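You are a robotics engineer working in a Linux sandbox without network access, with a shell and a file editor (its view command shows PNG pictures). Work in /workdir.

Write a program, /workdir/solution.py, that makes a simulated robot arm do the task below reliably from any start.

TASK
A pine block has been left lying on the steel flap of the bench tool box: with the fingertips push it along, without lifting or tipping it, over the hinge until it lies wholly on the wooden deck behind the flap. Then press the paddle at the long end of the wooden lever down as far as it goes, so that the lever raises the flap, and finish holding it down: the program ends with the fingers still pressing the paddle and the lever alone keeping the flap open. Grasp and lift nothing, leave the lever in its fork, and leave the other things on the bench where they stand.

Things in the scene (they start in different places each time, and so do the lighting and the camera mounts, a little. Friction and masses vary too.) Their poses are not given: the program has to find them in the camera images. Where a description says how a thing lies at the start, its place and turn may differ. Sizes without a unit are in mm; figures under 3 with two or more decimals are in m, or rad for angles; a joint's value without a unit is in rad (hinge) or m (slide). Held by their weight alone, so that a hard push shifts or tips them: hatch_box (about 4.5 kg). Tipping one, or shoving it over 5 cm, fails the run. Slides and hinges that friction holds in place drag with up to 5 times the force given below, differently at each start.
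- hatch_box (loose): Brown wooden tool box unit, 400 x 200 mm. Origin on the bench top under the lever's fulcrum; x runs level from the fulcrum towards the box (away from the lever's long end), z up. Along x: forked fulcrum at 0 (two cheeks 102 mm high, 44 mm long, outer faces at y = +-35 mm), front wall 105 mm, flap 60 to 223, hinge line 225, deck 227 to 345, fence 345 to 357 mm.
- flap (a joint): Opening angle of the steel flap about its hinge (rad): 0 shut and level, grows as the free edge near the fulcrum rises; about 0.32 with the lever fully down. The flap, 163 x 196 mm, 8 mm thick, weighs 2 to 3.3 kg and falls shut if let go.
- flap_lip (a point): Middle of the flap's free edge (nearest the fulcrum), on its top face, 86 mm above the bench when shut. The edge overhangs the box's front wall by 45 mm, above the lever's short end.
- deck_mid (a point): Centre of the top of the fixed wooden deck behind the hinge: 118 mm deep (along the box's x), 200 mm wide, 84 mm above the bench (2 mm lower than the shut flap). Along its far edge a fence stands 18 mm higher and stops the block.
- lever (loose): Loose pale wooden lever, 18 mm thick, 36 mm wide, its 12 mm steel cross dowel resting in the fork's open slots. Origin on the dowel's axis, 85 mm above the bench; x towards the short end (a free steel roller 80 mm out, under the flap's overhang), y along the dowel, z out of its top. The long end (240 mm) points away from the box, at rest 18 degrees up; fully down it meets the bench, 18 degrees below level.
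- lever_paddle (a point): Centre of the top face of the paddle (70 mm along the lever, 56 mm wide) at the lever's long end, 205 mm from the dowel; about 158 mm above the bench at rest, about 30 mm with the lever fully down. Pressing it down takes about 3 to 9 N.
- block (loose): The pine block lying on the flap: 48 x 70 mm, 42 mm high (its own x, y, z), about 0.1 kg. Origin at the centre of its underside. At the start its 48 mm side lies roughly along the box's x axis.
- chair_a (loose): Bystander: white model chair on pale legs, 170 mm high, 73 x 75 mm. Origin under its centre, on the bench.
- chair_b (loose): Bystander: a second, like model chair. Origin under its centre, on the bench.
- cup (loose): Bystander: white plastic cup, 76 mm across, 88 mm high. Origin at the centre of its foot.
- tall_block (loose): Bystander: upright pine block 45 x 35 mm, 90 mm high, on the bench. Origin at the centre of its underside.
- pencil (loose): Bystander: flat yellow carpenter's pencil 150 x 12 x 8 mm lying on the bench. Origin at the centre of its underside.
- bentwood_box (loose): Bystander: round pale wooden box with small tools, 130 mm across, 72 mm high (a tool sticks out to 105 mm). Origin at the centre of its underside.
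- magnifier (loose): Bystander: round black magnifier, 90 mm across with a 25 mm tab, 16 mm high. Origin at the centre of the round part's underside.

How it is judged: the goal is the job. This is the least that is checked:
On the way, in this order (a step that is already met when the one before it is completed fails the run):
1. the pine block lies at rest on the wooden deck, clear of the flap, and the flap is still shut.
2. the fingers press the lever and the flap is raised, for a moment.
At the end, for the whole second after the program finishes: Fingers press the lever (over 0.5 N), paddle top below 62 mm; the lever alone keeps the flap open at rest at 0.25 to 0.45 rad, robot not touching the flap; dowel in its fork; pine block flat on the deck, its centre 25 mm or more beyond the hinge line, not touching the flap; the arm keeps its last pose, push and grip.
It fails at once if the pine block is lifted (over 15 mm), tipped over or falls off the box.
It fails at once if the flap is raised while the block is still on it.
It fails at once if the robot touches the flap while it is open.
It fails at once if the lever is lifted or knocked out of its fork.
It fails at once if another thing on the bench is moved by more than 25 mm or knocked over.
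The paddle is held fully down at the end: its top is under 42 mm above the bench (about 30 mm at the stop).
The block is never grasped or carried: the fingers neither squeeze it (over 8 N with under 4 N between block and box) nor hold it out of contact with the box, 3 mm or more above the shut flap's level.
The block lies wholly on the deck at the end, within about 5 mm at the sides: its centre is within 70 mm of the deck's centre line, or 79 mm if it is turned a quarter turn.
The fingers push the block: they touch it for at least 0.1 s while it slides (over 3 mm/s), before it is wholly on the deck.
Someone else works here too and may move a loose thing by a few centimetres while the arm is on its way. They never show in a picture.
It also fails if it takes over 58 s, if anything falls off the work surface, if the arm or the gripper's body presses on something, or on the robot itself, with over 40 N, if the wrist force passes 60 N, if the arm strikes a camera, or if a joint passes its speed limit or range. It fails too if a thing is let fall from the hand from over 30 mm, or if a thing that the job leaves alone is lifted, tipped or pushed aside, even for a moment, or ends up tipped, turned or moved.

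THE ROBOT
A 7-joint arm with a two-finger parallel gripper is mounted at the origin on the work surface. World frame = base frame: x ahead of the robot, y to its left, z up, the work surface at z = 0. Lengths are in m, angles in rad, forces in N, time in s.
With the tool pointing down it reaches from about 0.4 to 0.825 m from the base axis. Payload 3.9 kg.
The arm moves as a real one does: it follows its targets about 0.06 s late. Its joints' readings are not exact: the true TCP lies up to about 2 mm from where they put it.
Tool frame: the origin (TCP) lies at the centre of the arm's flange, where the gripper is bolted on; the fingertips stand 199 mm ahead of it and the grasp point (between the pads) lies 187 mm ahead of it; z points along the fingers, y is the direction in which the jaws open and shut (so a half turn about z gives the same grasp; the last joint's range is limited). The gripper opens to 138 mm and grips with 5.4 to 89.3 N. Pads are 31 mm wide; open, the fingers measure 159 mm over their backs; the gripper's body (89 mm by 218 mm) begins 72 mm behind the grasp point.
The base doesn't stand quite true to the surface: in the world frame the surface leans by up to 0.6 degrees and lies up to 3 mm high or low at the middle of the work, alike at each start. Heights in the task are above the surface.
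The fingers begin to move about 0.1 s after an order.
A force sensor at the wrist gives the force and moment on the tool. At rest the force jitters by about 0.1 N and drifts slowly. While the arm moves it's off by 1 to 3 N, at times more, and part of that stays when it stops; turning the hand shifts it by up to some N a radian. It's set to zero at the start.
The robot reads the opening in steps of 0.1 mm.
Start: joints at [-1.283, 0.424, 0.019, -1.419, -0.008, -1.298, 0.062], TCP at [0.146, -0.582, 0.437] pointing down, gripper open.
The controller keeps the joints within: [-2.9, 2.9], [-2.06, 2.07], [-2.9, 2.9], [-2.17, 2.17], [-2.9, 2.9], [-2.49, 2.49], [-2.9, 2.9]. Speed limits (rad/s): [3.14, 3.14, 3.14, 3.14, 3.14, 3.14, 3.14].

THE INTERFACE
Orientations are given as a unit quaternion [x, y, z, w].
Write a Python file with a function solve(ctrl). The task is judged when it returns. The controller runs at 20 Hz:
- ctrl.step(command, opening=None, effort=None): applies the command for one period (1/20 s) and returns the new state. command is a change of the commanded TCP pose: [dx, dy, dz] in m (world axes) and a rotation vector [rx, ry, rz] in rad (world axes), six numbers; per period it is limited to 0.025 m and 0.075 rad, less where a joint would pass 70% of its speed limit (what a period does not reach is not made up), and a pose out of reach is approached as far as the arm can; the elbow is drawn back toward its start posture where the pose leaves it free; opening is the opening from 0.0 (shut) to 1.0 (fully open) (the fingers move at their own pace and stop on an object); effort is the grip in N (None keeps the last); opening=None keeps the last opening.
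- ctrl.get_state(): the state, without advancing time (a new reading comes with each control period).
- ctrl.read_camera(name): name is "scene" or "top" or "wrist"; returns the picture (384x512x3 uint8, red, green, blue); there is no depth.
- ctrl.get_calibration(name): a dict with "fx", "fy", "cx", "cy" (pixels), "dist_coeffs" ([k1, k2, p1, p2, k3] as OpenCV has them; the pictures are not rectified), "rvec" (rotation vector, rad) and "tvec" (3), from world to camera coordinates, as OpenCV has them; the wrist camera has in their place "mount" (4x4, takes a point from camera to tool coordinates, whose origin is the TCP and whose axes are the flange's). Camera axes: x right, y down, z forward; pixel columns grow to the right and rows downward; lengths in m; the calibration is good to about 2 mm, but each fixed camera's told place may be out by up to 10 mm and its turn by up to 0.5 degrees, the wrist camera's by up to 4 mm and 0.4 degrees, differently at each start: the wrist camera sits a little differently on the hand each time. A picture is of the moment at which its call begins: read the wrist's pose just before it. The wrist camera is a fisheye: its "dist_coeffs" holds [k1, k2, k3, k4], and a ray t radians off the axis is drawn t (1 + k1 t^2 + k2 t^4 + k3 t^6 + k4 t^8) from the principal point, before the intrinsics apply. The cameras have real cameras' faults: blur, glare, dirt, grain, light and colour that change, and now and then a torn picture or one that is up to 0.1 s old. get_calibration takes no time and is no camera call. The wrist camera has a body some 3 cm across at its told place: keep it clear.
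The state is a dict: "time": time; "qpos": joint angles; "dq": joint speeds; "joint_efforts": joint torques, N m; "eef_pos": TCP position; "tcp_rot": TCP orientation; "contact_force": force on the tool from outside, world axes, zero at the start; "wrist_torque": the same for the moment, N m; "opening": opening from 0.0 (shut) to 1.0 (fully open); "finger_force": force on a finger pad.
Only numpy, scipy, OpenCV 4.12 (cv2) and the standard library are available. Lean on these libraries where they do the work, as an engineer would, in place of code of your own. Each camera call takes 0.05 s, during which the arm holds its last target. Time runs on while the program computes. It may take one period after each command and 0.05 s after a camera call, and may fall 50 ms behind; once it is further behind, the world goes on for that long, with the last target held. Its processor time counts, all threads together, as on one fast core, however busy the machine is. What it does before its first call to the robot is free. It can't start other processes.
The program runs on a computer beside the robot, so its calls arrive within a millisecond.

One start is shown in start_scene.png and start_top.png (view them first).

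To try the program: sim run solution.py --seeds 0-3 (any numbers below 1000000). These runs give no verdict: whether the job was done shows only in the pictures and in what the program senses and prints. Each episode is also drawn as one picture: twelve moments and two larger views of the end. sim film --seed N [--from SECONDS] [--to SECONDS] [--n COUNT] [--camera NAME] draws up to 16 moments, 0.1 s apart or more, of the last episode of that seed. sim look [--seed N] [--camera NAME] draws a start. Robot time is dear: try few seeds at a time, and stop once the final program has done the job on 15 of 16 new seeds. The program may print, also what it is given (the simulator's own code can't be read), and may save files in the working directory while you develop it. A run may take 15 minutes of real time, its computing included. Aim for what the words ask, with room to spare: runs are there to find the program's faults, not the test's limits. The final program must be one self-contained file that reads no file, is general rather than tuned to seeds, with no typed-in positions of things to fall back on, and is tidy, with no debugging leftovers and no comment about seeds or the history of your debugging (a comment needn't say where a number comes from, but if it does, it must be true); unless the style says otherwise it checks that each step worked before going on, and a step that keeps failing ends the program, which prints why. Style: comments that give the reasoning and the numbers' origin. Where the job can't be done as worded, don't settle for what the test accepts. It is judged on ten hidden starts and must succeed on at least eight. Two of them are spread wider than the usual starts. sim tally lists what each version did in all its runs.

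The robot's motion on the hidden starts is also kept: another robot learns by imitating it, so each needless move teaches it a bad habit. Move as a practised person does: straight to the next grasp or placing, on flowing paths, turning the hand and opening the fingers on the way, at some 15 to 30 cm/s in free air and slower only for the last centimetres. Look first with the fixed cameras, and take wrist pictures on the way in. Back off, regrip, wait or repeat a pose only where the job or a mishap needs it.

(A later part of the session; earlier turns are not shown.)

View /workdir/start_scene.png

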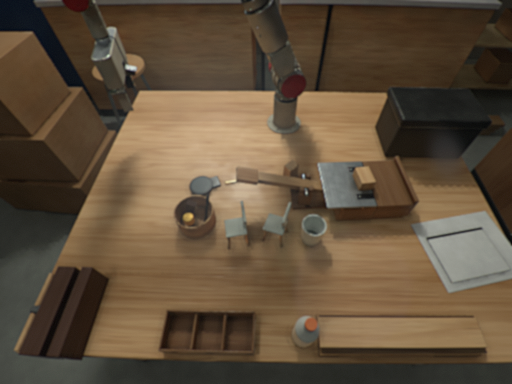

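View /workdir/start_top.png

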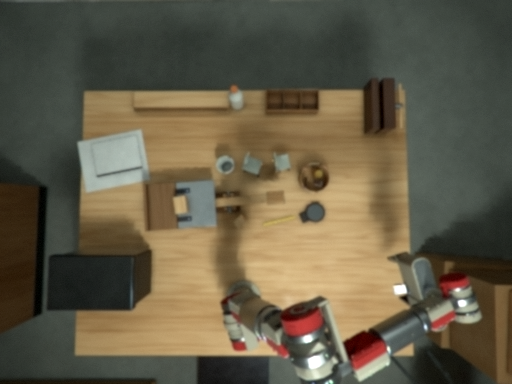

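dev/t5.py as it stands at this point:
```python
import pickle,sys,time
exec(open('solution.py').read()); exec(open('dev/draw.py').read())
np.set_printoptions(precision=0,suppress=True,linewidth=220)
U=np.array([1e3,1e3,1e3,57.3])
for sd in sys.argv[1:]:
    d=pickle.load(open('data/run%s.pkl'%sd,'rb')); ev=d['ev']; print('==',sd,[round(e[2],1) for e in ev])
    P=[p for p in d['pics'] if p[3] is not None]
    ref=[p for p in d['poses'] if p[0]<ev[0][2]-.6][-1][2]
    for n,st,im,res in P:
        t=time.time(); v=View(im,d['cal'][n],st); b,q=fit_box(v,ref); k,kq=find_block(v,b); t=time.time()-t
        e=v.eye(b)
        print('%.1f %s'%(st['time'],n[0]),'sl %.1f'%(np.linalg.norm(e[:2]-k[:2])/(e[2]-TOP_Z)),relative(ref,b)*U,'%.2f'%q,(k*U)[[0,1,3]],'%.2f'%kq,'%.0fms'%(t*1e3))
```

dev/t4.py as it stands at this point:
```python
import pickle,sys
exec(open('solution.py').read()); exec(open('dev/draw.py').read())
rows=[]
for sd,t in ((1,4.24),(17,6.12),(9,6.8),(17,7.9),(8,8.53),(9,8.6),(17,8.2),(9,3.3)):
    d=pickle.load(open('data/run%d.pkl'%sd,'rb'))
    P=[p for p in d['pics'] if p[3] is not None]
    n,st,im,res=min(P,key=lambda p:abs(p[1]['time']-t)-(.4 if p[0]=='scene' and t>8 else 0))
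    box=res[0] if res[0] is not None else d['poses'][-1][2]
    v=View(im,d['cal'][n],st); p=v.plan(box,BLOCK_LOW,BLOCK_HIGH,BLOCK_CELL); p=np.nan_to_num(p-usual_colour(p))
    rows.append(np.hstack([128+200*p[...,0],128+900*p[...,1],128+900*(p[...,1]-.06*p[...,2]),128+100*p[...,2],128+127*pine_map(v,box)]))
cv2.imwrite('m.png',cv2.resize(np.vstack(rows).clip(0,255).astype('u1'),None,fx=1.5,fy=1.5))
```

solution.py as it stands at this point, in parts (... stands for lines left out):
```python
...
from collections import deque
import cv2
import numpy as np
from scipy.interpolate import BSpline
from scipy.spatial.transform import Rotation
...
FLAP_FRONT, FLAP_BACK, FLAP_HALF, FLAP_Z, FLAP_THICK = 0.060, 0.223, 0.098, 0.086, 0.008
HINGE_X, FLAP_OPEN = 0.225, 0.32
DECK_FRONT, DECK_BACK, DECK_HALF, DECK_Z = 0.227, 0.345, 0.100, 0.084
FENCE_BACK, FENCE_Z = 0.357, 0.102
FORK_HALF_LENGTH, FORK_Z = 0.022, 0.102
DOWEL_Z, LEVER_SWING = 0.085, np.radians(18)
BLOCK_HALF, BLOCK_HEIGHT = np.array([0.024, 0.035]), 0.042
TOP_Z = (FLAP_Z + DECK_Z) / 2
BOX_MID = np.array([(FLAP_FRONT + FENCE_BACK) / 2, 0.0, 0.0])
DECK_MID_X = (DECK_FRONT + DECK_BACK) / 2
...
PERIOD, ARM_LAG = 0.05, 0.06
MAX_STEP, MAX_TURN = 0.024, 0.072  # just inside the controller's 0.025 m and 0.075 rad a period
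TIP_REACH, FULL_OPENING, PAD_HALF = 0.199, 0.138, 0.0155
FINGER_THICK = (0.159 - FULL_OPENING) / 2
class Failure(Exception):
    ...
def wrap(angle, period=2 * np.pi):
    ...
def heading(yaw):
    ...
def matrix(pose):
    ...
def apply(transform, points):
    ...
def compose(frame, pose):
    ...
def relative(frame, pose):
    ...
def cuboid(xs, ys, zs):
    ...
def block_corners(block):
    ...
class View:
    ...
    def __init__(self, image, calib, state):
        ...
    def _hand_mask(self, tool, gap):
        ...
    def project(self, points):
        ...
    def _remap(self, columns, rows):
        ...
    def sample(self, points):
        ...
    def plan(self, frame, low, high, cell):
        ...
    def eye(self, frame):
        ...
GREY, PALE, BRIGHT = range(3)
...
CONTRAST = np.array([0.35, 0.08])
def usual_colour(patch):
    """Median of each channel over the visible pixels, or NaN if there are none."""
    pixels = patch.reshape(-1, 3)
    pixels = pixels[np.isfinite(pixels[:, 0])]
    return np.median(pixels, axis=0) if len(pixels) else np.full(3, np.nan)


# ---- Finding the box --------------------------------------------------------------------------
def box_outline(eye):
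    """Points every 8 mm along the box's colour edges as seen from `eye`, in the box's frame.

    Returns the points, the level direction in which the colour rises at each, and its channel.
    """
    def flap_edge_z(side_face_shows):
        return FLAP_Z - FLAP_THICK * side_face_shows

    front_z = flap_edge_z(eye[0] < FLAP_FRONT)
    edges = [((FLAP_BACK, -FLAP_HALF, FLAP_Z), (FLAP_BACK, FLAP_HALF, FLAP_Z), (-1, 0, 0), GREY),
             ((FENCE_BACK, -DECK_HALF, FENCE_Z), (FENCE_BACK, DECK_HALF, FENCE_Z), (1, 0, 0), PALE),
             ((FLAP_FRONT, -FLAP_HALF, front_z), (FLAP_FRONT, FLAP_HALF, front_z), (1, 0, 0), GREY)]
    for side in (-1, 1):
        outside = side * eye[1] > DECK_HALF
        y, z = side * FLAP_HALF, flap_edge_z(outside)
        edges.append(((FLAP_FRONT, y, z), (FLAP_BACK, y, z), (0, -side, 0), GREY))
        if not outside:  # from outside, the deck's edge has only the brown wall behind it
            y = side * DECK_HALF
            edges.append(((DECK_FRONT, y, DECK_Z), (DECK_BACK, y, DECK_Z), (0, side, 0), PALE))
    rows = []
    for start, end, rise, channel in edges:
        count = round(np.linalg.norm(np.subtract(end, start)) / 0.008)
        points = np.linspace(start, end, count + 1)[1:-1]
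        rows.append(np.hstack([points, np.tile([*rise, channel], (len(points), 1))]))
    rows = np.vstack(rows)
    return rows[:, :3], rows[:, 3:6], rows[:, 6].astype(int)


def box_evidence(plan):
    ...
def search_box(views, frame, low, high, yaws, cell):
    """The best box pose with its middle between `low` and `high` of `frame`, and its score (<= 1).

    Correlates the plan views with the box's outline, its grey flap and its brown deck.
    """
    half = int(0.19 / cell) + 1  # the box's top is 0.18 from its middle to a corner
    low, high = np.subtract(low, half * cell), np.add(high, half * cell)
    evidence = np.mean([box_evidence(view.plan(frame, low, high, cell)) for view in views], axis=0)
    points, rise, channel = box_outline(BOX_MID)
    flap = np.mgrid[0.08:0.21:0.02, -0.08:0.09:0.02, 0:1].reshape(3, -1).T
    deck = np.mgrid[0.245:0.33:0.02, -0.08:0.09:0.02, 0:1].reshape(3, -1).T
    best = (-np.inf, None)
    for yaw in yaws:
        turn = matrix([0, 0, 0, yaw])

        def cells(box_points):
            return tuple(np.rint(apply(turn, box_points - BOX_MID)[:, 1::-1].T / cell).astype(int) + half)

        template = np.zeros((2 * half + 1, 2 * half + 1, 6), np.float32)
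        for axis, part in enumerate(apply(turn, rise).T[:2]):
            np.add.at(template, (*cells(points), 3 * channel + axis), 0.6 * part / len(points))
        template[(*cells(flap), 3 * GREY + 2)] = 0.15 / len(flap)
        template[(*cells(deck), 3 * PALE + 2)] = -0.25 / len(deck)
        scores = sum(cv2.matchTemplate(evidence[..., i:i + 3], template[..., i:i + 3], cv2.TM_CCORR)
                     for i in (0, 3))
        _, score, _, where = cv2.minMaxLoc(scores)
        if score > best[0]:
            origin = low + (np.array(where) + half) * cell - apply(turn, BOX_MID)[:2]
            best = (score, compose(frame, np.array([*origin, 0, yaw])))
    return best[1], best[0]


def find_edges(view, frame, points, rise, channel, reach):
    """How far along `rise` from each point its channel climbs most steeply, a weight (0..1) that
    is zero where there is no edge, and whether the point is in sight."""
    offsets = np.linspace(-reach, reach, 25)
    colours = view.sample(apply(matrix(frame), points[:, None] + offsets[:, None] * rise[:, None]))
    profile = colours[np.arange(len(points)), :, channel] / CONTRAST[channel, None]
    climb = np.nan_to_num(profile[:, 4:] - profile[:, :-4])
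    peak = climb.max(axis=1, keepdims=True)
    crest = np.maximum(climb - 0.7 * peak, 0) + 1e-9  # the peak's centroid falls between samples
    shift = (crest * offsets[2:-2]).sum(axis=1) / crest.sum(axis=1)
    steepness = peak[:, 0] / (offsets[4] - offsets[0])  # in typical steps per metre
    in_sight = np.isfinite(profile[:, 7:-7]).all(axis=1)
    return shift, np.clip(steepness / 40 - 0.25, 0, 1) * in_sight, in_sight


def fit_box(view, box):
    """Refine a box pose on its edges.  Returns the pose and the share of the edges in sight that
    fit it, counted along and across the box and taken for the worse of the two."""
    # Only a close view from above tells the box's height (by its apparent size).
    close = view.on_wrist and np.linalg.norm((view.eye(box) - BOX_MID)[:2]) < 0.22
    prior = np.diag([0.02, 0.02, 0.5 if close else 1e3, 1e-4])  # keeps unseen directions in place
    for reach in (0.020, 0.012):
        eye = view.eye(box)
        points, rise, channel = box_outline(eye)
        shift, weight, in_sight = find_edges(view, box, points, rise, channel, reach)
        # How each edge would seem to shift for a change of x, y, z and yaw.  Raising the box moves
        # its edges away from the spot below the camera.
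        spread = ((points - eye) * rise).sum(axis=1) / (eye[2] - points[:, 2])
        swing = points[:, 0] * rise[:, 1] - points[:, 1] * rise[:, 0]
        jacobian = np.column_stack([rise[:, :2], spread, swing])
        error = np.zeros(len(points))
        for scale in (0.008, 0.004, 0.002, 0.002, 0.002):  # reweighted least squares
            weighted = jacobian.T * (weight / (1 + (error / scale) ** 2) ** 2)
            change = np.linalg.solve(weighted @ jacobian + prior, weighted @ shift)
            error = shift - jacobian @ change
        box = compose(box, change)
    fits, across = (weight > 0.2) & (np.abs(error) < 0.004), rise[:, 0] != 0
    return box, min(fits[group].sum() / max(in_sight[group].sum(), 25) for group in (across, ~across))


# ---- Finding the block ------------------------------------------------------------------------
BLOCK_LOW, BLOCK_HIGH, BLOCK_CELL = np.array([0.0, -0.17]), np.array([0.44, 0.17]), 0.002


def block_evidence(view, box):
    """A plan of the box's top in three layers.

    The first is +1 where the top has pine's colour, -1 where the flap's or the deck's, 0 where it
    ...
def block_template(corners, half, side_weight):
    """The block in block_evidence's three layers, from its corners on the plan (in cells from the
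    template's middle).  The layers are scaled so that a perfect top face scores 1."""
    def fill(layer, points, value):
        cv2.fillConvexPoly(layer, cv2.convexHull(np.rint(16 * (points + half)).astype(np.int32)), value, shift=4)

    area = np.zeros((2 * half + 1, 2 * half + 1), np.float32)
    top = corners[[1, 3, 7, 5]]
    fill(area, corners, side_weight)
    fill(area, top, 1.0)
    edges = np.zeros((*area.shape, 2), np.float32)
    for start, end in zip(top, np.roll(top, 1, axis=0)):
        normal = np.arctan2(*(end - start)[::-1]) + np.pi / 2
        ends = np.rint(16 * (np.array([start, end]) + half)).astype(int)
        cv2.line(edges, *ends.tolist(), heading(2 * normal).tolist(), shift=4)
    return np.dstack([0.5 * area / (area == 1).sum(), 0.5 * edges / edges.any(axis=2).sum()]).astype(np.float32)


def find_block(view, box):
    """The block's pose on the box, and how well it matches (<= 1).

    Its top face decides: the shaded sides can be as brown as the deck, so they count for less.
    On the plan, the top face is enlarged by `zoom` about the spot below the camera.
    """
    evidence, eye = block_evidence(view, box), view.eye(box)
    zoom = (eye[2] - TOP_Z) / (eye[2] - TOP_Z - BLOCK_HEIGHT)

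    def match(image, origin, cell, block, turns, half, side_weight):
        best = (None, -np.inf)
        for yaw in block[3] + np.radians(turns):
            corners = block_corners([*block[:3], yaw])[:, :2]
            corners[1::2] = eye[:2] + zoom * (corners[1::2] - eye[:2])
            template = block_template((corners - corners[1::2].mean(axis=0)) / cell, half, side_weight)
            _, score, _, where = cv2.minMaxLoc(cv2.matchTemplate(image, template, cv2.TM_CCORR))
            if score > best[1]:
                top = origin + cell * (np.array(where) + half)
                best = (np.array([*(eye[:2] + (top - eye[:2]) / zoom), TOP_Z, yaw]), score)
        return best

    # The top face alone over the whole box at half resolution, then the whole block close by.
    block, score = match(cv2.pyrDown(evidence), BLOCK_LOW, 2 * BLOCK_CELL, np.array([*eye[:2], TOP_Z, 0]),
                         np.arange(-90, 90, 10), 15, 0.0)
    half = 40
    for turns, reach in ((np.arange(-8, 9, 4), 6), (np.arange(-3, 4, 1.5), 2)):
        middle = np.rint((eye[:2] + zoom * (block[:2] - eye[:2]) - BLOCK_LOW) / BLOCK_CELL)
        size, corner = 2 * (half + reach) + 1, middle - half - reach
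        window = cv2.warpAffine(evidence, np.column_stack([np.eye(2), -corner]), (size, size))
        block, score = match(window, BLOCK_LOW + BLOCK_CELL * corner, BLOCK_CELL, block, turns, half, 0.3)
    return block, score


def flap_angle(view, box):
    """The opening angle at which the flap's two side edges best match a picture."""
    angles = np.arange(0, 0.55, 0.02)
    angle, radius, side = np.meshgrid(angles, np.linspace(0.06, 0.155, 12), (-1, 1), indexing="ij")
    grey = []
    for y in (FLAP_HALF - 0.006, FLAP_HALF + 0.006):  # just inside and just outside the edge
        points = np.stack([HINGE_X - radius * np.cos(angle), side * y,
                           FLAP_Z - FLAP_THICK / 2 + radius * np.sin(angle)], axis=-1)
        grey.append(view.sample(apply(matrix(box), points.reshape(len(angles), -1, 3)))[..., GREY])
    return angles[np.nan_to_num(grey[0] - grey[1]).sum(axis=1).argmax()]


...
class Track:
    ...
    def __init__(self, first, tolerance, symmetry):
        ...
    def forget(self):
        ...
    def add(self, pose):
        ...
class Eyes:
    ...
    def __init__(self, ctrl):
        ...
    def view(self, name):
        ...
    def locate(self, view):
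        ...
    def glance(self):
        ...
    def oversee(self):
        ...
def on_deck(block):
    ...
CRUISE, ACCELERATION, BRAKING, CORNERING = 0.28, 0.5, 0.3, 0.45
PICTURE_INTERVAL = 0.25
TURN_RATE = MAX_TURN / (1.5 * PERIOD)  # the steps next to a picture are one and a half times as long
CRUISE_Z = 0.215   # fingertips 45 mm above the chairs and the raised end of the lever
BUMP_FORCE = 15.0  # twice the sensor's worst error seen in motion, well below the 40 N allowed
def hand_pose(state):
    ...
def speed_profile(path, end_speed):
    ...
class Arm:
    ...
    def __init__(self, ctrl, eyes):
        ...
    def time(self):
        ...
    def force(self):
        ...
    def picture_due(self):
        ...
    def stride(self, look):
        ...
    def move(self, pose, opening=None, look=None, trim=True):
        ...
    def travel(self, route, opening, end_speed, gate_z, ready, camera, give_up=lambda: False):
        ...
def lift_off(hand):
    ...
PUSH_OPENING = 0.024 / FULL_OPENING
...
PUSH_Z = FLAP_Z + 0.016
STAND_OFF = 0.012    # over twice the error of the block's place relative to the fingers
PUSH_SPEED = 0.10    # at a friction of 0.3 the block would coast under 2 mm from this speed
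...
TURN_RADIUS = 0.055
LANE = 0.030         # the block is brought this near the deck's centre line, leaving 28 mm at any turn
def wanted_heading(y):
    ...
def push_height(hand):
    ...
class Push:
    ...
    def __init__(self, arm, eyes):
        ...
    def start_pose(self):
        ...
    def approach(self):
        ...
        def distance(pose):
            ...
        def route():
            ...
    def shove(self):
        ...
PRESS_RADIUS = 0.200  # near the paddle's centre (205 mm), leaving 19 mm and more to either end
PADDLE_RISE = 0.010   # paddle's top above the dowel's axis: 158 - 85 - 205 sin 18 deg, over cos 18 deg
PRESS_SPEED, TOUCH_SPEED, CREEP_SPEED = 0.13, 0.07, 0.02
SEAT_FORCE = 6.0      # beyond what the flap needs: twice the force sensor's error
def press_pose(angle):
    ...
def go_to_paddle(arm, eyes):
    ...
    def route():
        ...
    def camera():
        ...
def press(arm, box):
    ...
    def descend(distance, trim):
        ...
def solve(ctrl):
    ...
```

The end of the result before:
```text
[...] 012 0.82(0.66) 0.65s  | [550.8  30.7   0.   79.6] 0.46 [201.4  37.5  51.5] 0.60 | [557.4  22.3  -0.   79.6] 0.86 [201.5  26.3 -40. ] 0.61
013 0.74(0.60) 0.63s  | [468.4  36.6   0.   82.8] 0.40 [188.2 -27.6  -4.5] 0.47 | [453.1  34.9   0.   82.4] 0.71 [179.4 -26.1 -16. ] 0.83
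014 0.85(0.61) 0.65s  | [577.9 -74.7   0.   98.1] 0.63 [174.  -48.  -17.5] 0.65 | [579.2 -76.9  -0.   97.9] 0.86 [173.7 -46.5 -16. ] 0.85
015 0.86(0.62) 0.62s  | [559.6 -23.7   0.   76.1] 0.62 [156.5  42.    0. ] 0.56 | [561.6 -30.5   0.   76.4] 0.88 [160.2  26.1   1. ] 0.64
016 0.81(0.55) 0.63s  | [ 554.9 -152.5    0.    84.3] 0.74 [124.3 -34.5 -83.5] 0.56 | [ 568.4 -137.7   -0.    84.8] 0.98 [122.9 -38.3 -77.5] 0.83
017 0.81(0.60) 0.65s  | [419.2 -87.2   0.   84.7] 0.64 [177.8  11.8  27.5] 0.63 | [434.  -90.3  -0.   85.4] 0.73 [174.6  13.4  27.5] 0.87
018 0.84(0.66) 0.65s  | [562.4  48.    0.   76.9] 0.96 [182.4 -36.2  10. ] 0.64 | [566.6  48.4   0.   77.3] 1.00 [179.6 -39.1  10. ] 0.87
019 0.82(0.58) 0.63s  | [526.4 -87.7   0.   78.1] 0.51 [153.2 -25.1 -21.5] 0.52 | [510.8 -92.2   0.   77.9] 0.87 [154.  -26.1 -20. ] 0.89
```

```bash
cd /workdir; cat > dev/t6.py <<'E'
import pickle,sys,time,cProfile
exec(open('solution.py').read()); exec(open('dev/draw.py').read())
np.set_printoptions(precision=2,suppress=True,linewidth=250)
rows=[]
for sd,t in ((1,3.7),(1,6.5),(9,6.0),(9,7.3),(9,2.8),(17,5.6)):
    d=pickle.load(open('data/run%d.pkl'%sd,'rb')); ev=d['ev']
    P=[p for p in d['pics'] if p[3] is not None]
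    n,st,im,res=min(P,key=lambda p:abs(p[1]['time']-t))
    ref=[p for p in d['poses'] if p[0]<3.1][-1][2] if sd==1 else [p for p in d['poses'] if p[0]<ev[0][2]-.6][-1][2]
    v=View(im,d['cal'][n],st); pts,rise,ch=box_outline(v.eye(ref))
    off=np.linspace(-.03,.03,31); c=v.sample(apply(matrix(ref),pts[:,None]+off[:,None]*rise[:,None]))
    sh,w,ins=find_edges(v,ref,pts,rise,ch,.02)
    print(sd,t); m=pts[:,0]==FENCE_BACK
    for k in range(3): print('  fence',k,(np.nanmedian(c[m,:,k],0)*100).round().astype(int))
    print('  sh',(sh[m]*1e3).round().astype(int),'w',(w[m]*9).astype(int))
    m=(pts[:,0]==FLAP_BACK); print('  hinge sh',(sh[m]*1e3).round().astype(int),'w',(w[m]*9).astype(int))
    rows.append(crop(*draw(v,im,ref,None,2),600,500))
cv2.imwrite('m.png',mosaic(rows,3))
cProfile.run('for i in range(10): v=View(im,d["cal"][n],st); b,q=fit_box(v,ref); find_block(v,b)','prof'); import pstats; pstats.Stats('prof').sort_stats('tottime').print_stats(8)
E
python3 dev/t6.py
```

View /workdir/m.png

```text
1 3.7
  fence 0 [-29 -32 -33 -34 -40 -47 -50 -48 -36 -28 -27 -28 -29 -29 -25 -20 -18 -19 -19 -19 -19 -19 -19 -19 -19 -19 -19 -19 -19 -20 -20]
  fence 1 [ 5  5  3  2 -1 -5 -6 -7 -4  3  6  6  6  6  7 12 15 15 15 15 15 15 15 15 15 15 15 15 16 15 15]
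  fence 2 [415 400 371 350 335 326 328 338 366 409 431 433 432 433 438 451 462 465 465 465 465 464 465 465 466 466 466 466 466 466 464]
  sh [ -4  -7 -10 -14 -12  -9 -11 -11 -13 -15 -11  -6 -11 -13 -12 -12 -12 -12 -12 -11 -12 -12 -12 -10] w [9 9 9 9 9 9 9 9 9 9 9 9 9 9 9 9 9 9 9 9 9 9 9 9]
  hinge sh [ 3  4 17 12 16 15 12 13 17 16 14 11  9  3  2  2  2  2  3  3  2  2  1] w [9 9 0 0 1 0 1 1 9 9 9 9 9 9 9 9 9 9 9 9 9 9 9]
1 6.5
  fence 0 [-28 -30 -31 -30 -29 -32 -35 -35 -31 -27 -25 -27 -26 -26 -23 -19 -18 -18 -18 -18 -18 -18 -18 -18 -18 -18 -18 -18 -18 -18 -18]
  fence 1 [ 4  4  2  0 -1 -4 -6 -6 -2  4  5  5  5  6  8 12 14 15 15 15 15 15 15 15 15 15 15 15 15 15 15]
  fence 2 [413 404 381 368 353 343 338 354 381 411 424 425 425 427 437 449 457 458 458 458 459 459 459 459 459 458 457 458 458 458 458]
  sh [ -8 -15 -13 -11 -11  -8 -11  -6 -14 -14 -12 -14 -14 -13  -9  -7  -7  -7 -12 -12 -13 -12 -12  -6] w [9 9 9 9 9 9 9 9 9 9 9 9 9 9 9 9 9 9 9 9 9 9 9 9]
  hinge sh [3 2 2 3 2 2 2 2 1 2 2 1 1 1 0 1 0 1 1 2 2 1 1] w [9 9 9 9 9 9 9 9 9 9 9 9 9 9 9 9 9 9 9 9 9 9 9]
9 6.0
  fence 0 [-17 -17 -16 -15 -13 -14 -17 -17 -18 -18 -15 -13 -14 -15 -16 -17 -17 -17 -18 -18 -19 -19 -19 -19 -19 -19 -20 -20 -20 -20 -20]
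  fence 1 [ 7  7  6  6  5  4  2  3  3  5  6  7  7  8  8  8  9  9 10 10 10 10 10 10 10 10 10 10 10 10 10]
  fence 2 [476 451 430 424 418 413 414 423 433 439 449 476 484 488 492 493 497 498 500 501 502 503 503 503 503 503 503 503 503 503 504]
  sh [ 16  14  11   3   5   6  -4  -5  -6  -5  -6  -7  -8  -9  -9 -10 -11 -12 -12 -13 -13 -14 -14 -16] w [9 9 9 9 8 9 9 9 9 9 9 9 9 9 9 9 9 9 9 9 9 9 9 9]
  hinge sh [-13 -11  -8  -7 -14 -12 -10 -10  -9  -6  -6  -5  -4  -3  -3  -3  -2  -1   1   2   2   2   3] w [9 9 0 0 0 0 0 0 2 9 9 9 9 9 9 9 9 9 9 9 9 9 9]
9 7.3
  fence 0 [-20 -20 -23 -20 -17 -11  -8  -9 -15 -21 -20 -19 -19 -19 -19 -19 -19 -19 -18 -18 -18 -18 -18 -18 -18 -18 -18 -17 -17 -17 -17]
  fence 1 [ 6  6  6  6  4  5  5  4  2  1  4  7  7  7  7  7  8  9 10 10 10 10 10 10 10 10 10 10 10 10 10]
  fence 2 [469 468 462 449 422 416 410 407 413 424 453 478 483 482 484 486 491 498 501 501 502 503 504 505 506 507 507 508 508 508 508]
  sh [  2   1  -1   1  -1  -1  -9  -9  -9  -9  -8  -9  -9 -10  -9 -10  -9  -8  -9 -10  -9  -9  -3  -3] w [9 9 7 9 8 9 9 9 9 9 9 9 9 9 9 9 9 9 9 9 9 9 9 9]
  hinge sh [-5 -5 -5 -5 -5 -5 -5 -5 -5 -5 -5 -5 -5 -5 -5 -5 -5 -5 -4 -4 -5 -4 -4] w [9 9 9 9 0 0 0 0 0 9 9 9 9 9 9 9 9 9 9 9 9 9 9]
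9 2.8
  fence 0 [-11 -11 -10  -8  -7  -5  -4  -4  -3  -3  -3  -3  -3  -4  -5  -6  -8  -9 -10 -11 -12 -13 -14 -15 -16 -16 -17 -17 -17 -17 -17]
  fence 1 [ 8  8  8  8  8  8  7  7  7  7  6  6  6  6  5  5  6  7  7  8  8  9  9 10 10 10 10 10 10 10 10]
  fence 2 [484 480 477 473 470 467 463 461 459 457 455 455 456 459 463 470 477 484 491 497 501 505 508 511 512 514 515 515 515 515 515]
  sh [-15 -16 -16  17   9  10  15  10  10  13  12  11  10   9  10   9   7   7   6   6   1   0  -1   2] w [9 9 9 9 5 8 8 5 6 7 4 5 7 4 6 4 7 8 8 4 5 8 7 7]
  hinge sh [  8 -17 -17   7  14   7   6 -13   2  14 -13 -16 -16 -16 -14 -15 -15 -14 -13 -12 -13 -13 -13] w [0 1 4 1 0 0 0 0 0 0 0 1 0 0 0 0 0 0 0 3 6 6 2]
17 5.6
  fence 0 [-41 -42 -44 -44 -44 -46 -53 -60 -56 -42 -40 -40 -39 -40 -37 -32 -31 -31 -31 -31 -31 -31 -31 -31 -31 -31 -31 -31 -31 -31 -31]
  fence 1 [ 9  9  9  7  7  7  6  5  3  5  9  9  9  9  9 11 14 15 15 14 14 14 14 14 14 14 14 14 14 14 14]
  fence 2 [425 414 389 350 338 324 325 330 342 386 423 426 429 429 433 449 460 462 462 463 463 464 464 465 465 465 465 465 465 465 465]
  sh [ -1  -4  -3  -2  -4  -3   0  -7  -5  -8 -10  -4  -6  -7 -10 -10  -9  -9  -9  -9  -8  -9  -9 -10] w [9 9 9 9 9 9 9 9 9 9 9 9 9 9 9 9 9 9 9 9 9 9 9 9]
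  hinge sh [ 0  0  0  1  0  0  0 -1 -1  0 17 -5 -5 -5 17 17 -4 -4 -4  7  2 -1 -2] w [9 9 9 9 9 9 9 9 9 9 9 0 0 0 9 5 0 0 0 1 2 9 9]
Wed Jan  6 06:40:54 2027    prof

         48463 function calls in 1.800 seconds

   Ordered by: internal time
   List reduced from 190 to 8 due to restriction <8>

   ncalls  tottime  percall  cumtime  percall filename:lineno(function)
      280    1.078    0.004    1.078    0.004 {matchTemplate}
      280    0.095    0.000    0.276    0.001 <string>:314(block_template)
       10    0.062    0.006    0.096    0.010 <string>:85(__init__)
     1470    0.053    0.000    0.053    0.000 {method 'reduce' of 'numpy.ufunc' objects}
       10    0.042    0.004    0.110    0.011 <string>:286(block_evidence)
       30    0.036    0.001    1.477    0.049 <string>:341(match)
      440    0.024    0.000    0.024    0.000 <string>:54(apply)
```

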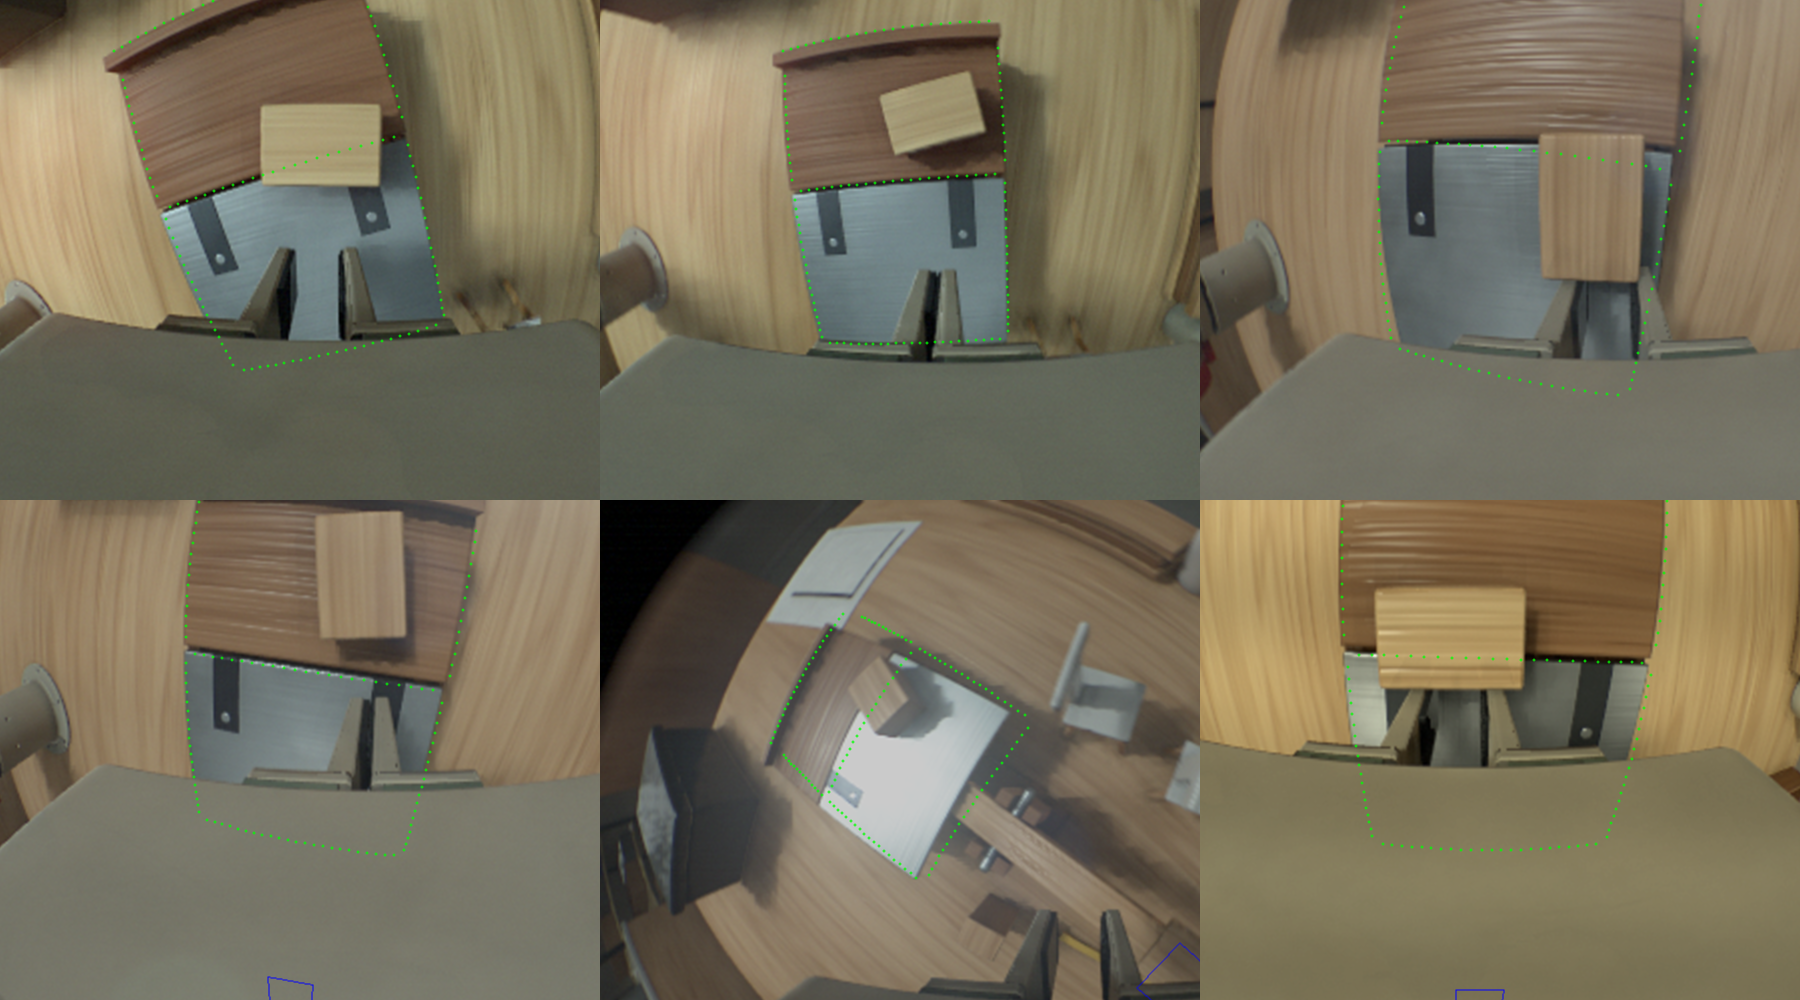

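```bash
cd /workdir; python3 - <<'E'
s=open('dev/p1.py').read()
def sub(a,b,new):
    global s
    i=s.index(a); j=s.index(b,i) if b else len(s); s=s[:i]+new+s[j:]
sub('    offsets = np.linspace(-reach, reach, 25)','def fit_box','''    offsets = np.arange(-reach, reach + 1e-6, 0.0015)
    colours = view.sample(apply(matrix(frame), points[:, None] + offsets[:, None] * rise[:, None]))
    # The shade at the fence's foot would make a second edge: nothing counts as browner than the deck.
    deck = usual_colour(view.sample(apply(matrix(frame), DECK_GRID[None] + [0, 0, DECK_Z])))
    colours[..., PALE] = np.maximum(colours[..., PALE], np.nan_to_num(deck[PALE], nan=-np.inf))
    profile = colours[np.arange(len(points)), :, channel] / CONTRAST[channel, None]
    climb = np.nan_to_num(profile[:, 4:] - profile[:, :-4])
    peak, offsets = climb.max(axis=1), offsets[2:-2]
    near_peak = np.abs(offsets - offsets[climb.argmax(axis=1), None]) < 0.005
    crest = np.maximum(climb - 0.6 * peak[:, None], 0) * near_peak + 1e-9
    in_sight = np.isfinite(profile[:, np.abs(np.arange(profile.shape[1]) * 0.0015 - reach) < 0.008]).all(axis=1)
    weight = np.clip(4 * peak - 0.4, 0, 1) * in_sight  # full from 0.35 of a typical step
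    return (crest * offsets).sum(axis=1) / crest.sum(axis=1), weight, in_sight


''')
s=s.replace('''    flap = np.mgrid[0.08:0.21:0.02, -0.08:0.09:0.02, 0:1].reshape(3, -1).T
    deck = np.mgrid[0.245:0.33:0.02, -0.08:0.09:0.02, 0:1].reshape(3, -1).T
''','').replace('cells(flap)','cells(FLAP_GRID)').replace('cells(deck)','cells(DECK_GRID)').replace('len(flap)','len(FLAP_GRID)').replace('len(deck)','len(DECK_GRID)')
s=s.replace('''def box_outline(eye):''','''FLAP_GRID = np.mgrid[0.08:0.21:0.02, -0.08:0.09:0.02, 0:1].reshape(3, -1).T  # points well inside
DECK_GRID = np.mgrid[0.245:0.33:0.02, -0.08:0.09:0.02, 0:1].reshape(3, -1).T


def box_outline(eye):''')
s=s.replace("for reach in (0.020, 0.012):","for reach in (0.024, 0.012):")
s=s.replace('''    fits, across = (weight > 0.2) & (np.abs(error) < 0.004), rise[:, 0] != 0''','''    fits, across = (weight > 0.2) & (np.abs(error) < 0.005), rise[:, 0] != 0''')
s=s.replace("np.array([0.44, 0.17]), 0.002","np.array([0.44, 0.17]), 0.0025")
sub("    # The top face alone over","def flap_angle",'''    # The top face alone over the whole box at half resolution, then the whole block close by.
    half = int(zoom * np.linalg.norm(BLOCK_HALF) / BLOCK_CELL) + 2
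    block, _ = match(cv2.pyrDown(evidence), BLOCK_LOW, 2 * BLOCK_CELL, np.array([*eye[:2], TOP_Z, 0]),
                     np.arange(-90, 90, 12), half // 2 + 1, 0.0)
    half, reach = half + 6, 4
    corner = np.rint((eye[:2] + zoom * (block[:2] - eye[:2]) - BLOCK_LOW) / BLOCK_CELL) - half - reach
    window = cv2.warpAffine(evidence, np.column_stack([np.eye(2), -corner]), (2 * (half + reach) + 1,) * 2)
    return match(window, BLOCK_LOW + BLOCK_CELL * corner, BLOCK_CELL, block, np.arange(-9, 10, 3), half, 0.3)


''')
s=s.replace("edges.any(axis=2).sum()","np.linalg.norm(edges, axis=2).sum()")
open('dev/p1.py','w').write(s)
E
cat dev/p1.py dev/p2.py > solution.py; python3 dev/t5.py 9 17 1 5 > o.txt; pr -2 -t -w 150 -l 200 o.txt; python3 dev/t2.py 2>&1| head -20
```

```text
== 9 [5.0, 6.9, 9.7, 12.4]						   8.4 w sl 1.5 [-3. -3. -0. -1.] 0.84 [291.  25.   0.] 0.61 108ms
2.3 w sl 1.1 [-3. -2.  0.  0.] 0.49 [180. -52.	72.] 0.24 118ms		   8.6 w sl 1.7 [-3. -3. -0. -1.] 0.86 [289.  23.   0.] 0.52 99ms
2.5 w sl 0.9 [-1. -3.  0.  1.] 0.37 [179. -54.	72.] 0.27 95ms		   8.9 w sl 1.9 [-3. -3. -0. -1.] 0.84 [288.  23.   3.] 0.42 126ms
2.8 w sl 0.7 [16. -0. -0.  4.] 0.51 [178. -53.	75.] 0.37 106ms		   == 1 [4.2, 5.7, 8.4, 11.2]
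3.0 w sl 0.3 [-2. -2.  0.  1.] 0.40 [181. -53.	69.] 0.61 123ms		   2.2 w sl 1.3 [ 5. -3.  0. -0.] 0.90 [236. -41. -18.] 0.92 114ms
3.3 w sl 0.1 [ 2. -1.  1.  0.] 0.82 [176. -52.	69.] 0.82 129ms		   2.5 w sl 1.1 [ 4. -2.  0.  0.] 0.90 [235. -41. -18.] 0.95 124ms
3.5 w sl 0.2 [ 1. -0.  0.  0.] 0.95 [178. -50.	72.] 0.80 126ms		   2.7 w sl 0.8 [ 4. -1.  0.  0.] 0.90 [235. -42. -15.] 0.94 106ms
3.8 w sl 0.3 [ 1. -0. -0.  0.] 0.95 [178. -48.	72.] 0.76 122ms		   3.0 w sl 0.6 [ 1. -1.  2. -0.] 0.90 [236. -41. -15.] 0.92 131ms
4.0 w sl 0.2 [ 0.  0.  1. -0.] 0.96 [179. -51.	69.] 0.81 122ms		   3.2 w sl 0.3 [ 1. -0.  2. -0.] 0.88 [236. -41. -18.] 0.87 108ms
4.3 w sl 0.0 [ 0. -1.  1.  0.] 0.84 [178. -52.	69.] 0.81 109ms		   3.5 w sl 0.1 [ 1.  1.  2. -0.] 0.85 [236. -40. -18.] 0.82 111ms
4.5 w sl 0.1 [ 0. -2.  1.  0.] 0.87 [178. -52.	69.] 0.77 108ms		   3.7 w sl 0.0 [ 0.  1.  1. -0.] 0.79 [236. -42. -15.] 0.80 108ms
4.8 w sl 0.1 [ 1. -1.  1.  0.] 0.88 [177. -52.	66.] 0.80 110ms		   4.0 w sl 0.1 [ 0.  2.  2. -0.] 0.77 [237. -41. -15.] 0.79 108ms
5.0 w sl 0.1 [ 1. -1.  0.  0.] 0.89 [176. -52.	69.] 0.71 114ms		   4.2 w sl 0.1 [ 0.  2.  2. -0.] 0.77 [237. -42. -15.] 0.66 109ms
5.3 w sl 0.1 [ 1. -1.  1.  0.] 0.89 [178. -52.	66.] 0.67 164ms		   4.5 w sl 0.2 [ 0.  2.  2. -0.] 0.77 [235. -42. -15.] 0.65 111ms
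5.5 w sl 0.2 [ 1. -2.  0.  1.] 0.85 [179. -53.	69.] 0.63 146ms		   4.7 w sl 0.2 [ 1.  2.  2. -0.] 0.82 [237. -43. -15.] 0.58 105ms
5.8 w sl 0.2 [ 2. -2.  0.  1.] 0.89 [185. -57.	81.] 0.64 116ms		   5.0 w sl 0.2 [ 0.  2.  2. -0.] 0.84 [240. -43. -15.] 0.59 99ms
6.0 w sl 0.2 [	5. -17.	  0.   5.] 0.81 [191. -56. -90.] 0.59 124ms	   5.2 w sl 0.2 [ 1.  2.  1. -0.] 0.90 [245. -44.  -9.] 0.60 98ms
6.3 w sl 0.2 [ 5. -0. -0.  1.] 0.74 [216. -51. -75.] 0.57 126ms		   5.5 w sl 0.2 [ 1.  1.  1. -0.] 0.90 [256. -49.   3.] 0.63 98ms
6.5 w sl 0.2 [ 5.  1. -0.  0.] 0.88 [251. -43. -69.] 0.56 122ms		   5.7 w sl 0.2 [ 1.  2.  1. -0.] 1.00 [271. -48.  12.] 0.66 108ms
6.8 w sl 0.2 [3. 1. 0. 0.] 0.95 [281. -37. -75.] 0.59 116ms		   6.0 w sl 0.1 [ 0.  3.  0. -0.] 1.00 [278. -43.  12.] 0.79 107ms
7.0 w sl 0.1 [2. 1. 1. 0.] 0.97 [290. -32. -81.] 0.64 113ms		   6.2 w sl 0.0 [ 1.  1.  1. -0.] 1.00 [277. -42.   9.] 0.89 108ms
7.3 w sl 0.1 [ 4. -0. -1.  1.] 0.84 [290. -33. -78.] 0.74 114ms		   6.5 w sl 0.1 [ 1.  1.  1. -0.] 1.00 [277. -43.  12.] 0.90 95ms
7.5 w sl 0.1 [ 4. -1. -1.  1.] 0.82 [288. -33. -81.] 0.74 124ms		   6.7 w sl 0.3 [ 0.  1.  1. -0.] 1.00 [276. -42.   9.] 0.86 96ms
7.8 w sl 0.2 [ 2. -1.  0.  0.] 0.88 [289. -32. -81.] 0.70 115ms		   7.0 w sl 0.5 [ 0.  1.  3. -1.] 1.00 [275. -41.   9.] 0.87 96ms
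8.1 w sl 0.4 [ 0. -2.  2.  0.] 0.86 [288. -33. -81.] 0.58 121ms		   7.2 w sl 0.7 [ 0.  0.  4. -1.] 1.00 [275. -42.   9.] 0.92 101ms
8.3 w sl 0.6 [-1. -2.  3. -0.] 0.64 [287. -32. -78.] 0.17 119ms		   7.5 s sl 0.8 [-1. -8.  0.  0.] 0.99 [277. -41.  12.] 0.79 96ms
8.6 w sl 1.0 [-2. -3.  3.  0.] 0.43 [ 344. -117.  -75.] 0.21 115ms	   7.7 w sl 1.2 [ 4. -3.  0. -0.] 0.99 [275. -42.  12.] 0.93 107ms
8.8 s sl 0.9 [ 7.  2. -0.  2.] 0.89 [290. -32. -81.] 0.59 127ms		   8.0 w sl 1.4 [ 6. -2.  0. -0.] 1.00 [276. -41.  12.] 0.83 103ms
9.1 w sl 1.4 [-2. -1.  0. -0.] 0.41 [ 313. -120.  -81.] 0.17 113ms	   8.2 w sl 1.6 [ 7. -3.  0. -0.] 0.93 [274. -43.   9.] 0.84 108ms
9.3 w sl 1.6 [-2. -3.  0.  0.] 0.90 [291. -33. -84.] 0.38 107ms		   == 5 [4.3, 6.1, 8.7, 10.7]
9.6 w sl 1.8 [-2. -2. -0.  0.] 0.87 [290. -31. -81.] 0.29 121ms		   2.6 w sl 1.1 [ 1. -2.  0. -0.] 0.89 [162.  -8. -21.] 0.85 111ms
== 17 [4.5, 6.2, 8.9, 11.7]						   2.9 w sl 0.8 [ 1. -1.  0. -0.] 0.93 [161.  -8. -21.] 0.85 122ms
2.4 w sl 1.1 [ 6.  3. -0.  2.] 0.84 [175.  12.	27.] 0.85 131ms		   3.1 w sl 0.6 [ 2. -0.  0. -0.] 0.93 [158.  -8. -21.] 0.82 116ms
2.6 w sl 0.9 [-1. -3. -0. -0.] 0.86 [176.  12.	27.] 0.82 123ms		   3.4 w sl 0.3 [-0.  1.  4. -0.] 0.97 [160.  -7. -21.] 0.79 120ms
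2.9 w sl 0.7 [ 0. -2. -0.  0.] 0.86 [176.  11.	27.] 0.77 122ms		   3.6 w sl 0.1 [ 0.  2.  3. -0.] 0.98 [162.  -6. -21.] 0.79 119ms
3.1 w sl 0.5 [ 0. -1. -0. -0.] 0.93 [175.   9.	27.] 0.73 136ms		   3.9 w sl 0.1 [-0.  3.  2. -0.] 0.98 [161.  -6. -21.] 0.85 138ms
3.4 w sl 0.3 [ 1.  0.  1. -0.] 0.99 [174.  10.	27.] 0.75 120ms		   4.1 w sl 0.1 [ 0.  3.  2. -0.] 0.92 [164.  -7. -21.] 0.78 117ms
3.6 w sl 0.2 [ 1.  2.  1. -0.] 1.00 [175.  10.	27.] 0.76 115ms		   4.4 w sl 0.2 [ 0.  3.  3. -0.] 0.94 [162.  -7. -21.] 0.73 120ms
3.9 w sl 0.0 [ 2.  4.  0. -0.] 0.98 [175.  11.	27.] 0.86 118ms		   4.6 w sl 0.2 [ 2.  4.  3. -0.] 0.96 [166.  -9. -18.] 0.67 132ms
4.1 w sl 0.1 [ 1.  4. -0. -0.] 1.00 [175.  11.	27.] 0.87 110ms		   4.9 w sl 0.2 [ 1.  3.  3. -0.] 1.00 [174. -11. -15.] 0.70 118ms
4.4 w sl 0.1 [ 1.  5.  0. -0.] 1.00 [175.  10.	27.] 0.76 111ms		   5.1 w sl 0.2 [ 2.  4.  2. -0.] 1.00 [187. -21.  -6.] 0.69 112ms
4.6 w sl 0.1 [ 1.  4.  0. -1.] 1.00 [175.  11.	27.] 0.75 112ms		   5.4 w sl 0.2 [ 3.  5.  2. -0.] 0.77 [219. -18.   0.] 0.63 116ms
4.9 w sl 0.2 [ 1.  5.  0. -0.] 1.00 [180.  12.	27.] 0.67 110ms		   5.6 w sl 0.2 [ 3.  7.  2. -0.] 0.90 [254. -19.   3.] 0.63 116ms
5.1 w sl 0.2 [ 1.  6. -0. -1.] 0.98 [192.  18.	21.] 0.68 111ms		   5.9 w sl 0.2 [ 3.  7.  2. -0.] 1.00 [265. -23.   0.] 0.67 116ms
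5.4 w sl 0.2 [ 1.  5.  0. -1.] 0.68 [213.  23.	 6.] 0.61 114ms		   6.1 w sl 0.2 [ 3.  6.  3. -0.] 0.96 [294. -20.   0.] 0.67 128ms
5.6 w sl 0.2 [ 1.  5.  0. -1.] 0.84 [242.  28.	 3.] 0.60 113ms		   6.4 w sl 0.1 [ 3.  7.  1. -0.] 1.00 [296. -16.   0.] 0.84 118ms
5.9 w sl 0.2 [ 0.  6. -0. -1.] 1.00 [270.  28.	 3.] 0.66 123ms		   6.6 w sl 0.1 [ 3.  6.  2. -0.] 1.00 [297. -17.   3.] 0.87 135ms
6.1 w sl 0.2 [ 0.  6. -0. -1.] 1.00 [285.  24.	 0.] 0.66 119ms		   6.9 w sl 0.2 [ 2.  5.  2. -0.] 1.00 [295. -17.   0.] 0.90 133ms
6.4 w sl 0.2 [-0.  6.  0. -1.] 1.00 [294.  24.	 0.] 0.69 121ms		   7.1 w sl 0.4 [ 0.  3.  3. -0.] 1.00 [297. -17.   0.] 0.82 120ms
6.6 w sl 0.1 [ 0.  6. -1. -1.] 1.00 [291.  24.	 0.] 0.86 118ms		   7.4 w sl 0.6 [-1.  2.  4. -1.] 0.98 [295. -18.   0.] 0.77 115ms
6.9 w sl 0.1 [ 0.  5. -1. -1.] 1.00 [290.  24.	 0.] 0.89 116ms		   7.6 w sl 0.8 [-3.  1.  5. -1.] 0.96 [296. -17.   0.] 0.74 121ms
7.1 w sl 0.3 [-1.  4. -1. -1.] 1.00 [291.  26.	 0.] 0.85 116ms		   7.9 s sl 0.7 [0. 5. 0. 1.] 0.81 [297. -19.	0.] 0.82 107ms
7.4 w sl 0.5 [-2.  3. -0. -1.] 0.92 [292.  26.	 0.] 0.79 113ms		   8.1 w sl 1.3 [-1.  1.  0. -1.] 0.87 [296. -17.   0.] 0.60 125ms
7.6 w sl 0.7 [-3.  1.  0. -1.] 1.00 [291.  24.	 0.] 0.76 128ms		   8.4 w sl 1.6 [-0.  0.  0. -1.] 0.87 [295. -17.   0.] 0.50 114ms
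7.9 w sl 0.9 [-4. -1.  0. -1.] 1.00 [291.  25.	 0.] 0.72 117ms		   8.6 w sl 1.8 [ 0. -3.  0. -0.] 0.80 [295. -18.   3.] 0.41 112ms
8.1 s sl 0.9 [ 1. -6. -0.  0.] 0.87 [291.  27.	 0.] 0.67 112ms
000 0.77(0.67) 0.67s  | [517.6  56.5   0.   76.5] 0.50 [121.2  26.9  21. ] 0.46 | [487.   65.3  -0.   75.5] 0.58 [115.1  13.9  18. ] 0.72
001 0.84(0.70) 0.84s  | [506.8 -28.4   0.   99.4] 0.80 [239.8 -38.5 -15. ] 0.83 | [517.6 -39.1   0.   99.7] 0.93 [236.8 -38.5 -18. ] 0.84
002 0.82(0.58) 0.69s  | [558.4 -71.7   0.   77.7] 0.79 [124.1 -42.5 -48. ] 0.72 | [550.  -66.8   0.   78.6] 0.89 [123.1 -39.2 -51. ] 0.87
003 0.77(0.67) 0.66s  | [468.6  12.4   0.   90. ] 0.55 [247.2  21.6 -69. ] 0.83 | [477.2  21.3  -0.   91. ] 0.86 [241.3  24.5 -66. ] 0.88
004 0.84(0.64) 0.66s  | [512.  -99.7   0.   77.2] 0.85 [237.6  11.8 -75. ] 0.72 | [509.2 -94.5   0.   78.2] 0.56 [234.3  11.1 -72. ] 0.79
005 0.85(0.61) 0.75s  | [616.7   2.6   0.   83. ] 0.73 [162.5  -1.9 -24. ] 0.67 | [613.2   5.8   0.   83.6] 0.80 [157.7  -7.7 -21. ] 0.70
006 0.77(0.63) 0.69s  | [587.5 -50.7   0.   84.9] 0.52 [154.3   1.2 -27. ] 0.65 | [588.8 -43.6   0.   85.6] 0.88 [155.6  -5.8 -30. ] 0.79
007 0.88(0.73) 0.71s  | [558.5  68.2   0.   82. ] 0.56 [157.  -13.5 -48. ] 0.62 | [555.9  77.6   0.   81.3] 0.91 [156.4 -14.1 -54. ] 0.90
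008 0.78(0.65) 0.68s  | [480.1  13.7   0.   95.2] 0.69 [119.8  12.4  15. ] 0.75 | [489.2  14.8  -0.   95.2] 0.97 [119.1  11.8  12. ] 0.90
009 0.74(0.59) 0.66s  | [481.8  -8.6   0.   95.1] 0.74 [178.4 -54.5  69. ] 0.65 | [467.   -6.    0.   96.5] 0.80 [174.6 -53.1  69. ] 0.79
010 0.87(0.66) 0.59s  | [543.6 -60.7  -0.   79. ] 0.62 [147.3  28.2  63. ] 0.73 | [540.3 -47.2   0.   79.2] 0.84 [142.9  19.7  69. ] 0.72
011 0.77(0.59) 0.71s  | [532.2 -59.    0.   76.8] 0.94 [113.2  12.   84. ] 0.54 | [535.1 -63.6   0.   76.4] 0.89 [114.8  11.1 -93. ] 0.83
012 0.82(0.66) 0.62s  | [551.4  30.1   0.   79.9] 0.61 [202.4  38.5  45. ] 0.63 | [557.6  22.4  -0.   79.7] 0.86 [202.4  24.9 -39. ] 0.63
013 0.74(0.60) 0.65s  | [469.9  45.    0.   83. ] 0.27 [178.3 -27.6  -6. ] 0.49 | [453.8  36.    0.   82.6] 0.90 [179.7 -27.  -18. ] 0.83
014 0.85(0.61) 0.60s  | [576.  -74.7   0.   98.2] 0.62 [174.  -49.6 -15. ] 0.65 | [579.6 -76.6  -0.   98.2] 0.93 [173.1 -45.  -15. ] 0.86
015 0.86(0.62) 0.72s  | [559.7 -24.3   0.   76.3] 0.75 [158.   39.1   6. ] 0.59 | [562.1 -29.9   0.   76.5] 0.88 [157.3  41.2   9. ] 0.71
016 0.81(0.55) 0.65s  | [ 553.8 -152.     0.    84. ] 0.80 [123.7 -35.  -84. ] 0.58 | [ 568.1 -137.7   -0.    84.7] 1.00 [121.5 -36.9 -78. ] 0.83
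017 0.81(0.60) 0.63s  | [418.2 -86.5   0.   84.5] 0.69 [176.3  12.2  27. ] 0.65 | [434.5 -90.1  -0.   85.5] 0.89 [174.9  12.9  27. ] 0.88
018 0.84(0.66) 0.63s  | [561.3  48.5   0.   76.6] 0.96 [181.4 -36.7   6. ] 0.67 | [566.6  48.5   0.   77.3] 1.00 [180.  -40.1   9. ] 0.87
019 0.82(0.58) 0.61s  | [525.4 -88.4   0.   77.7] 0.71 [155.6 -25.1 -21. ] 0.54 | [510.8 -91.9   0.   77.9] 0.90 [153. -28. -21.] 0.89
```

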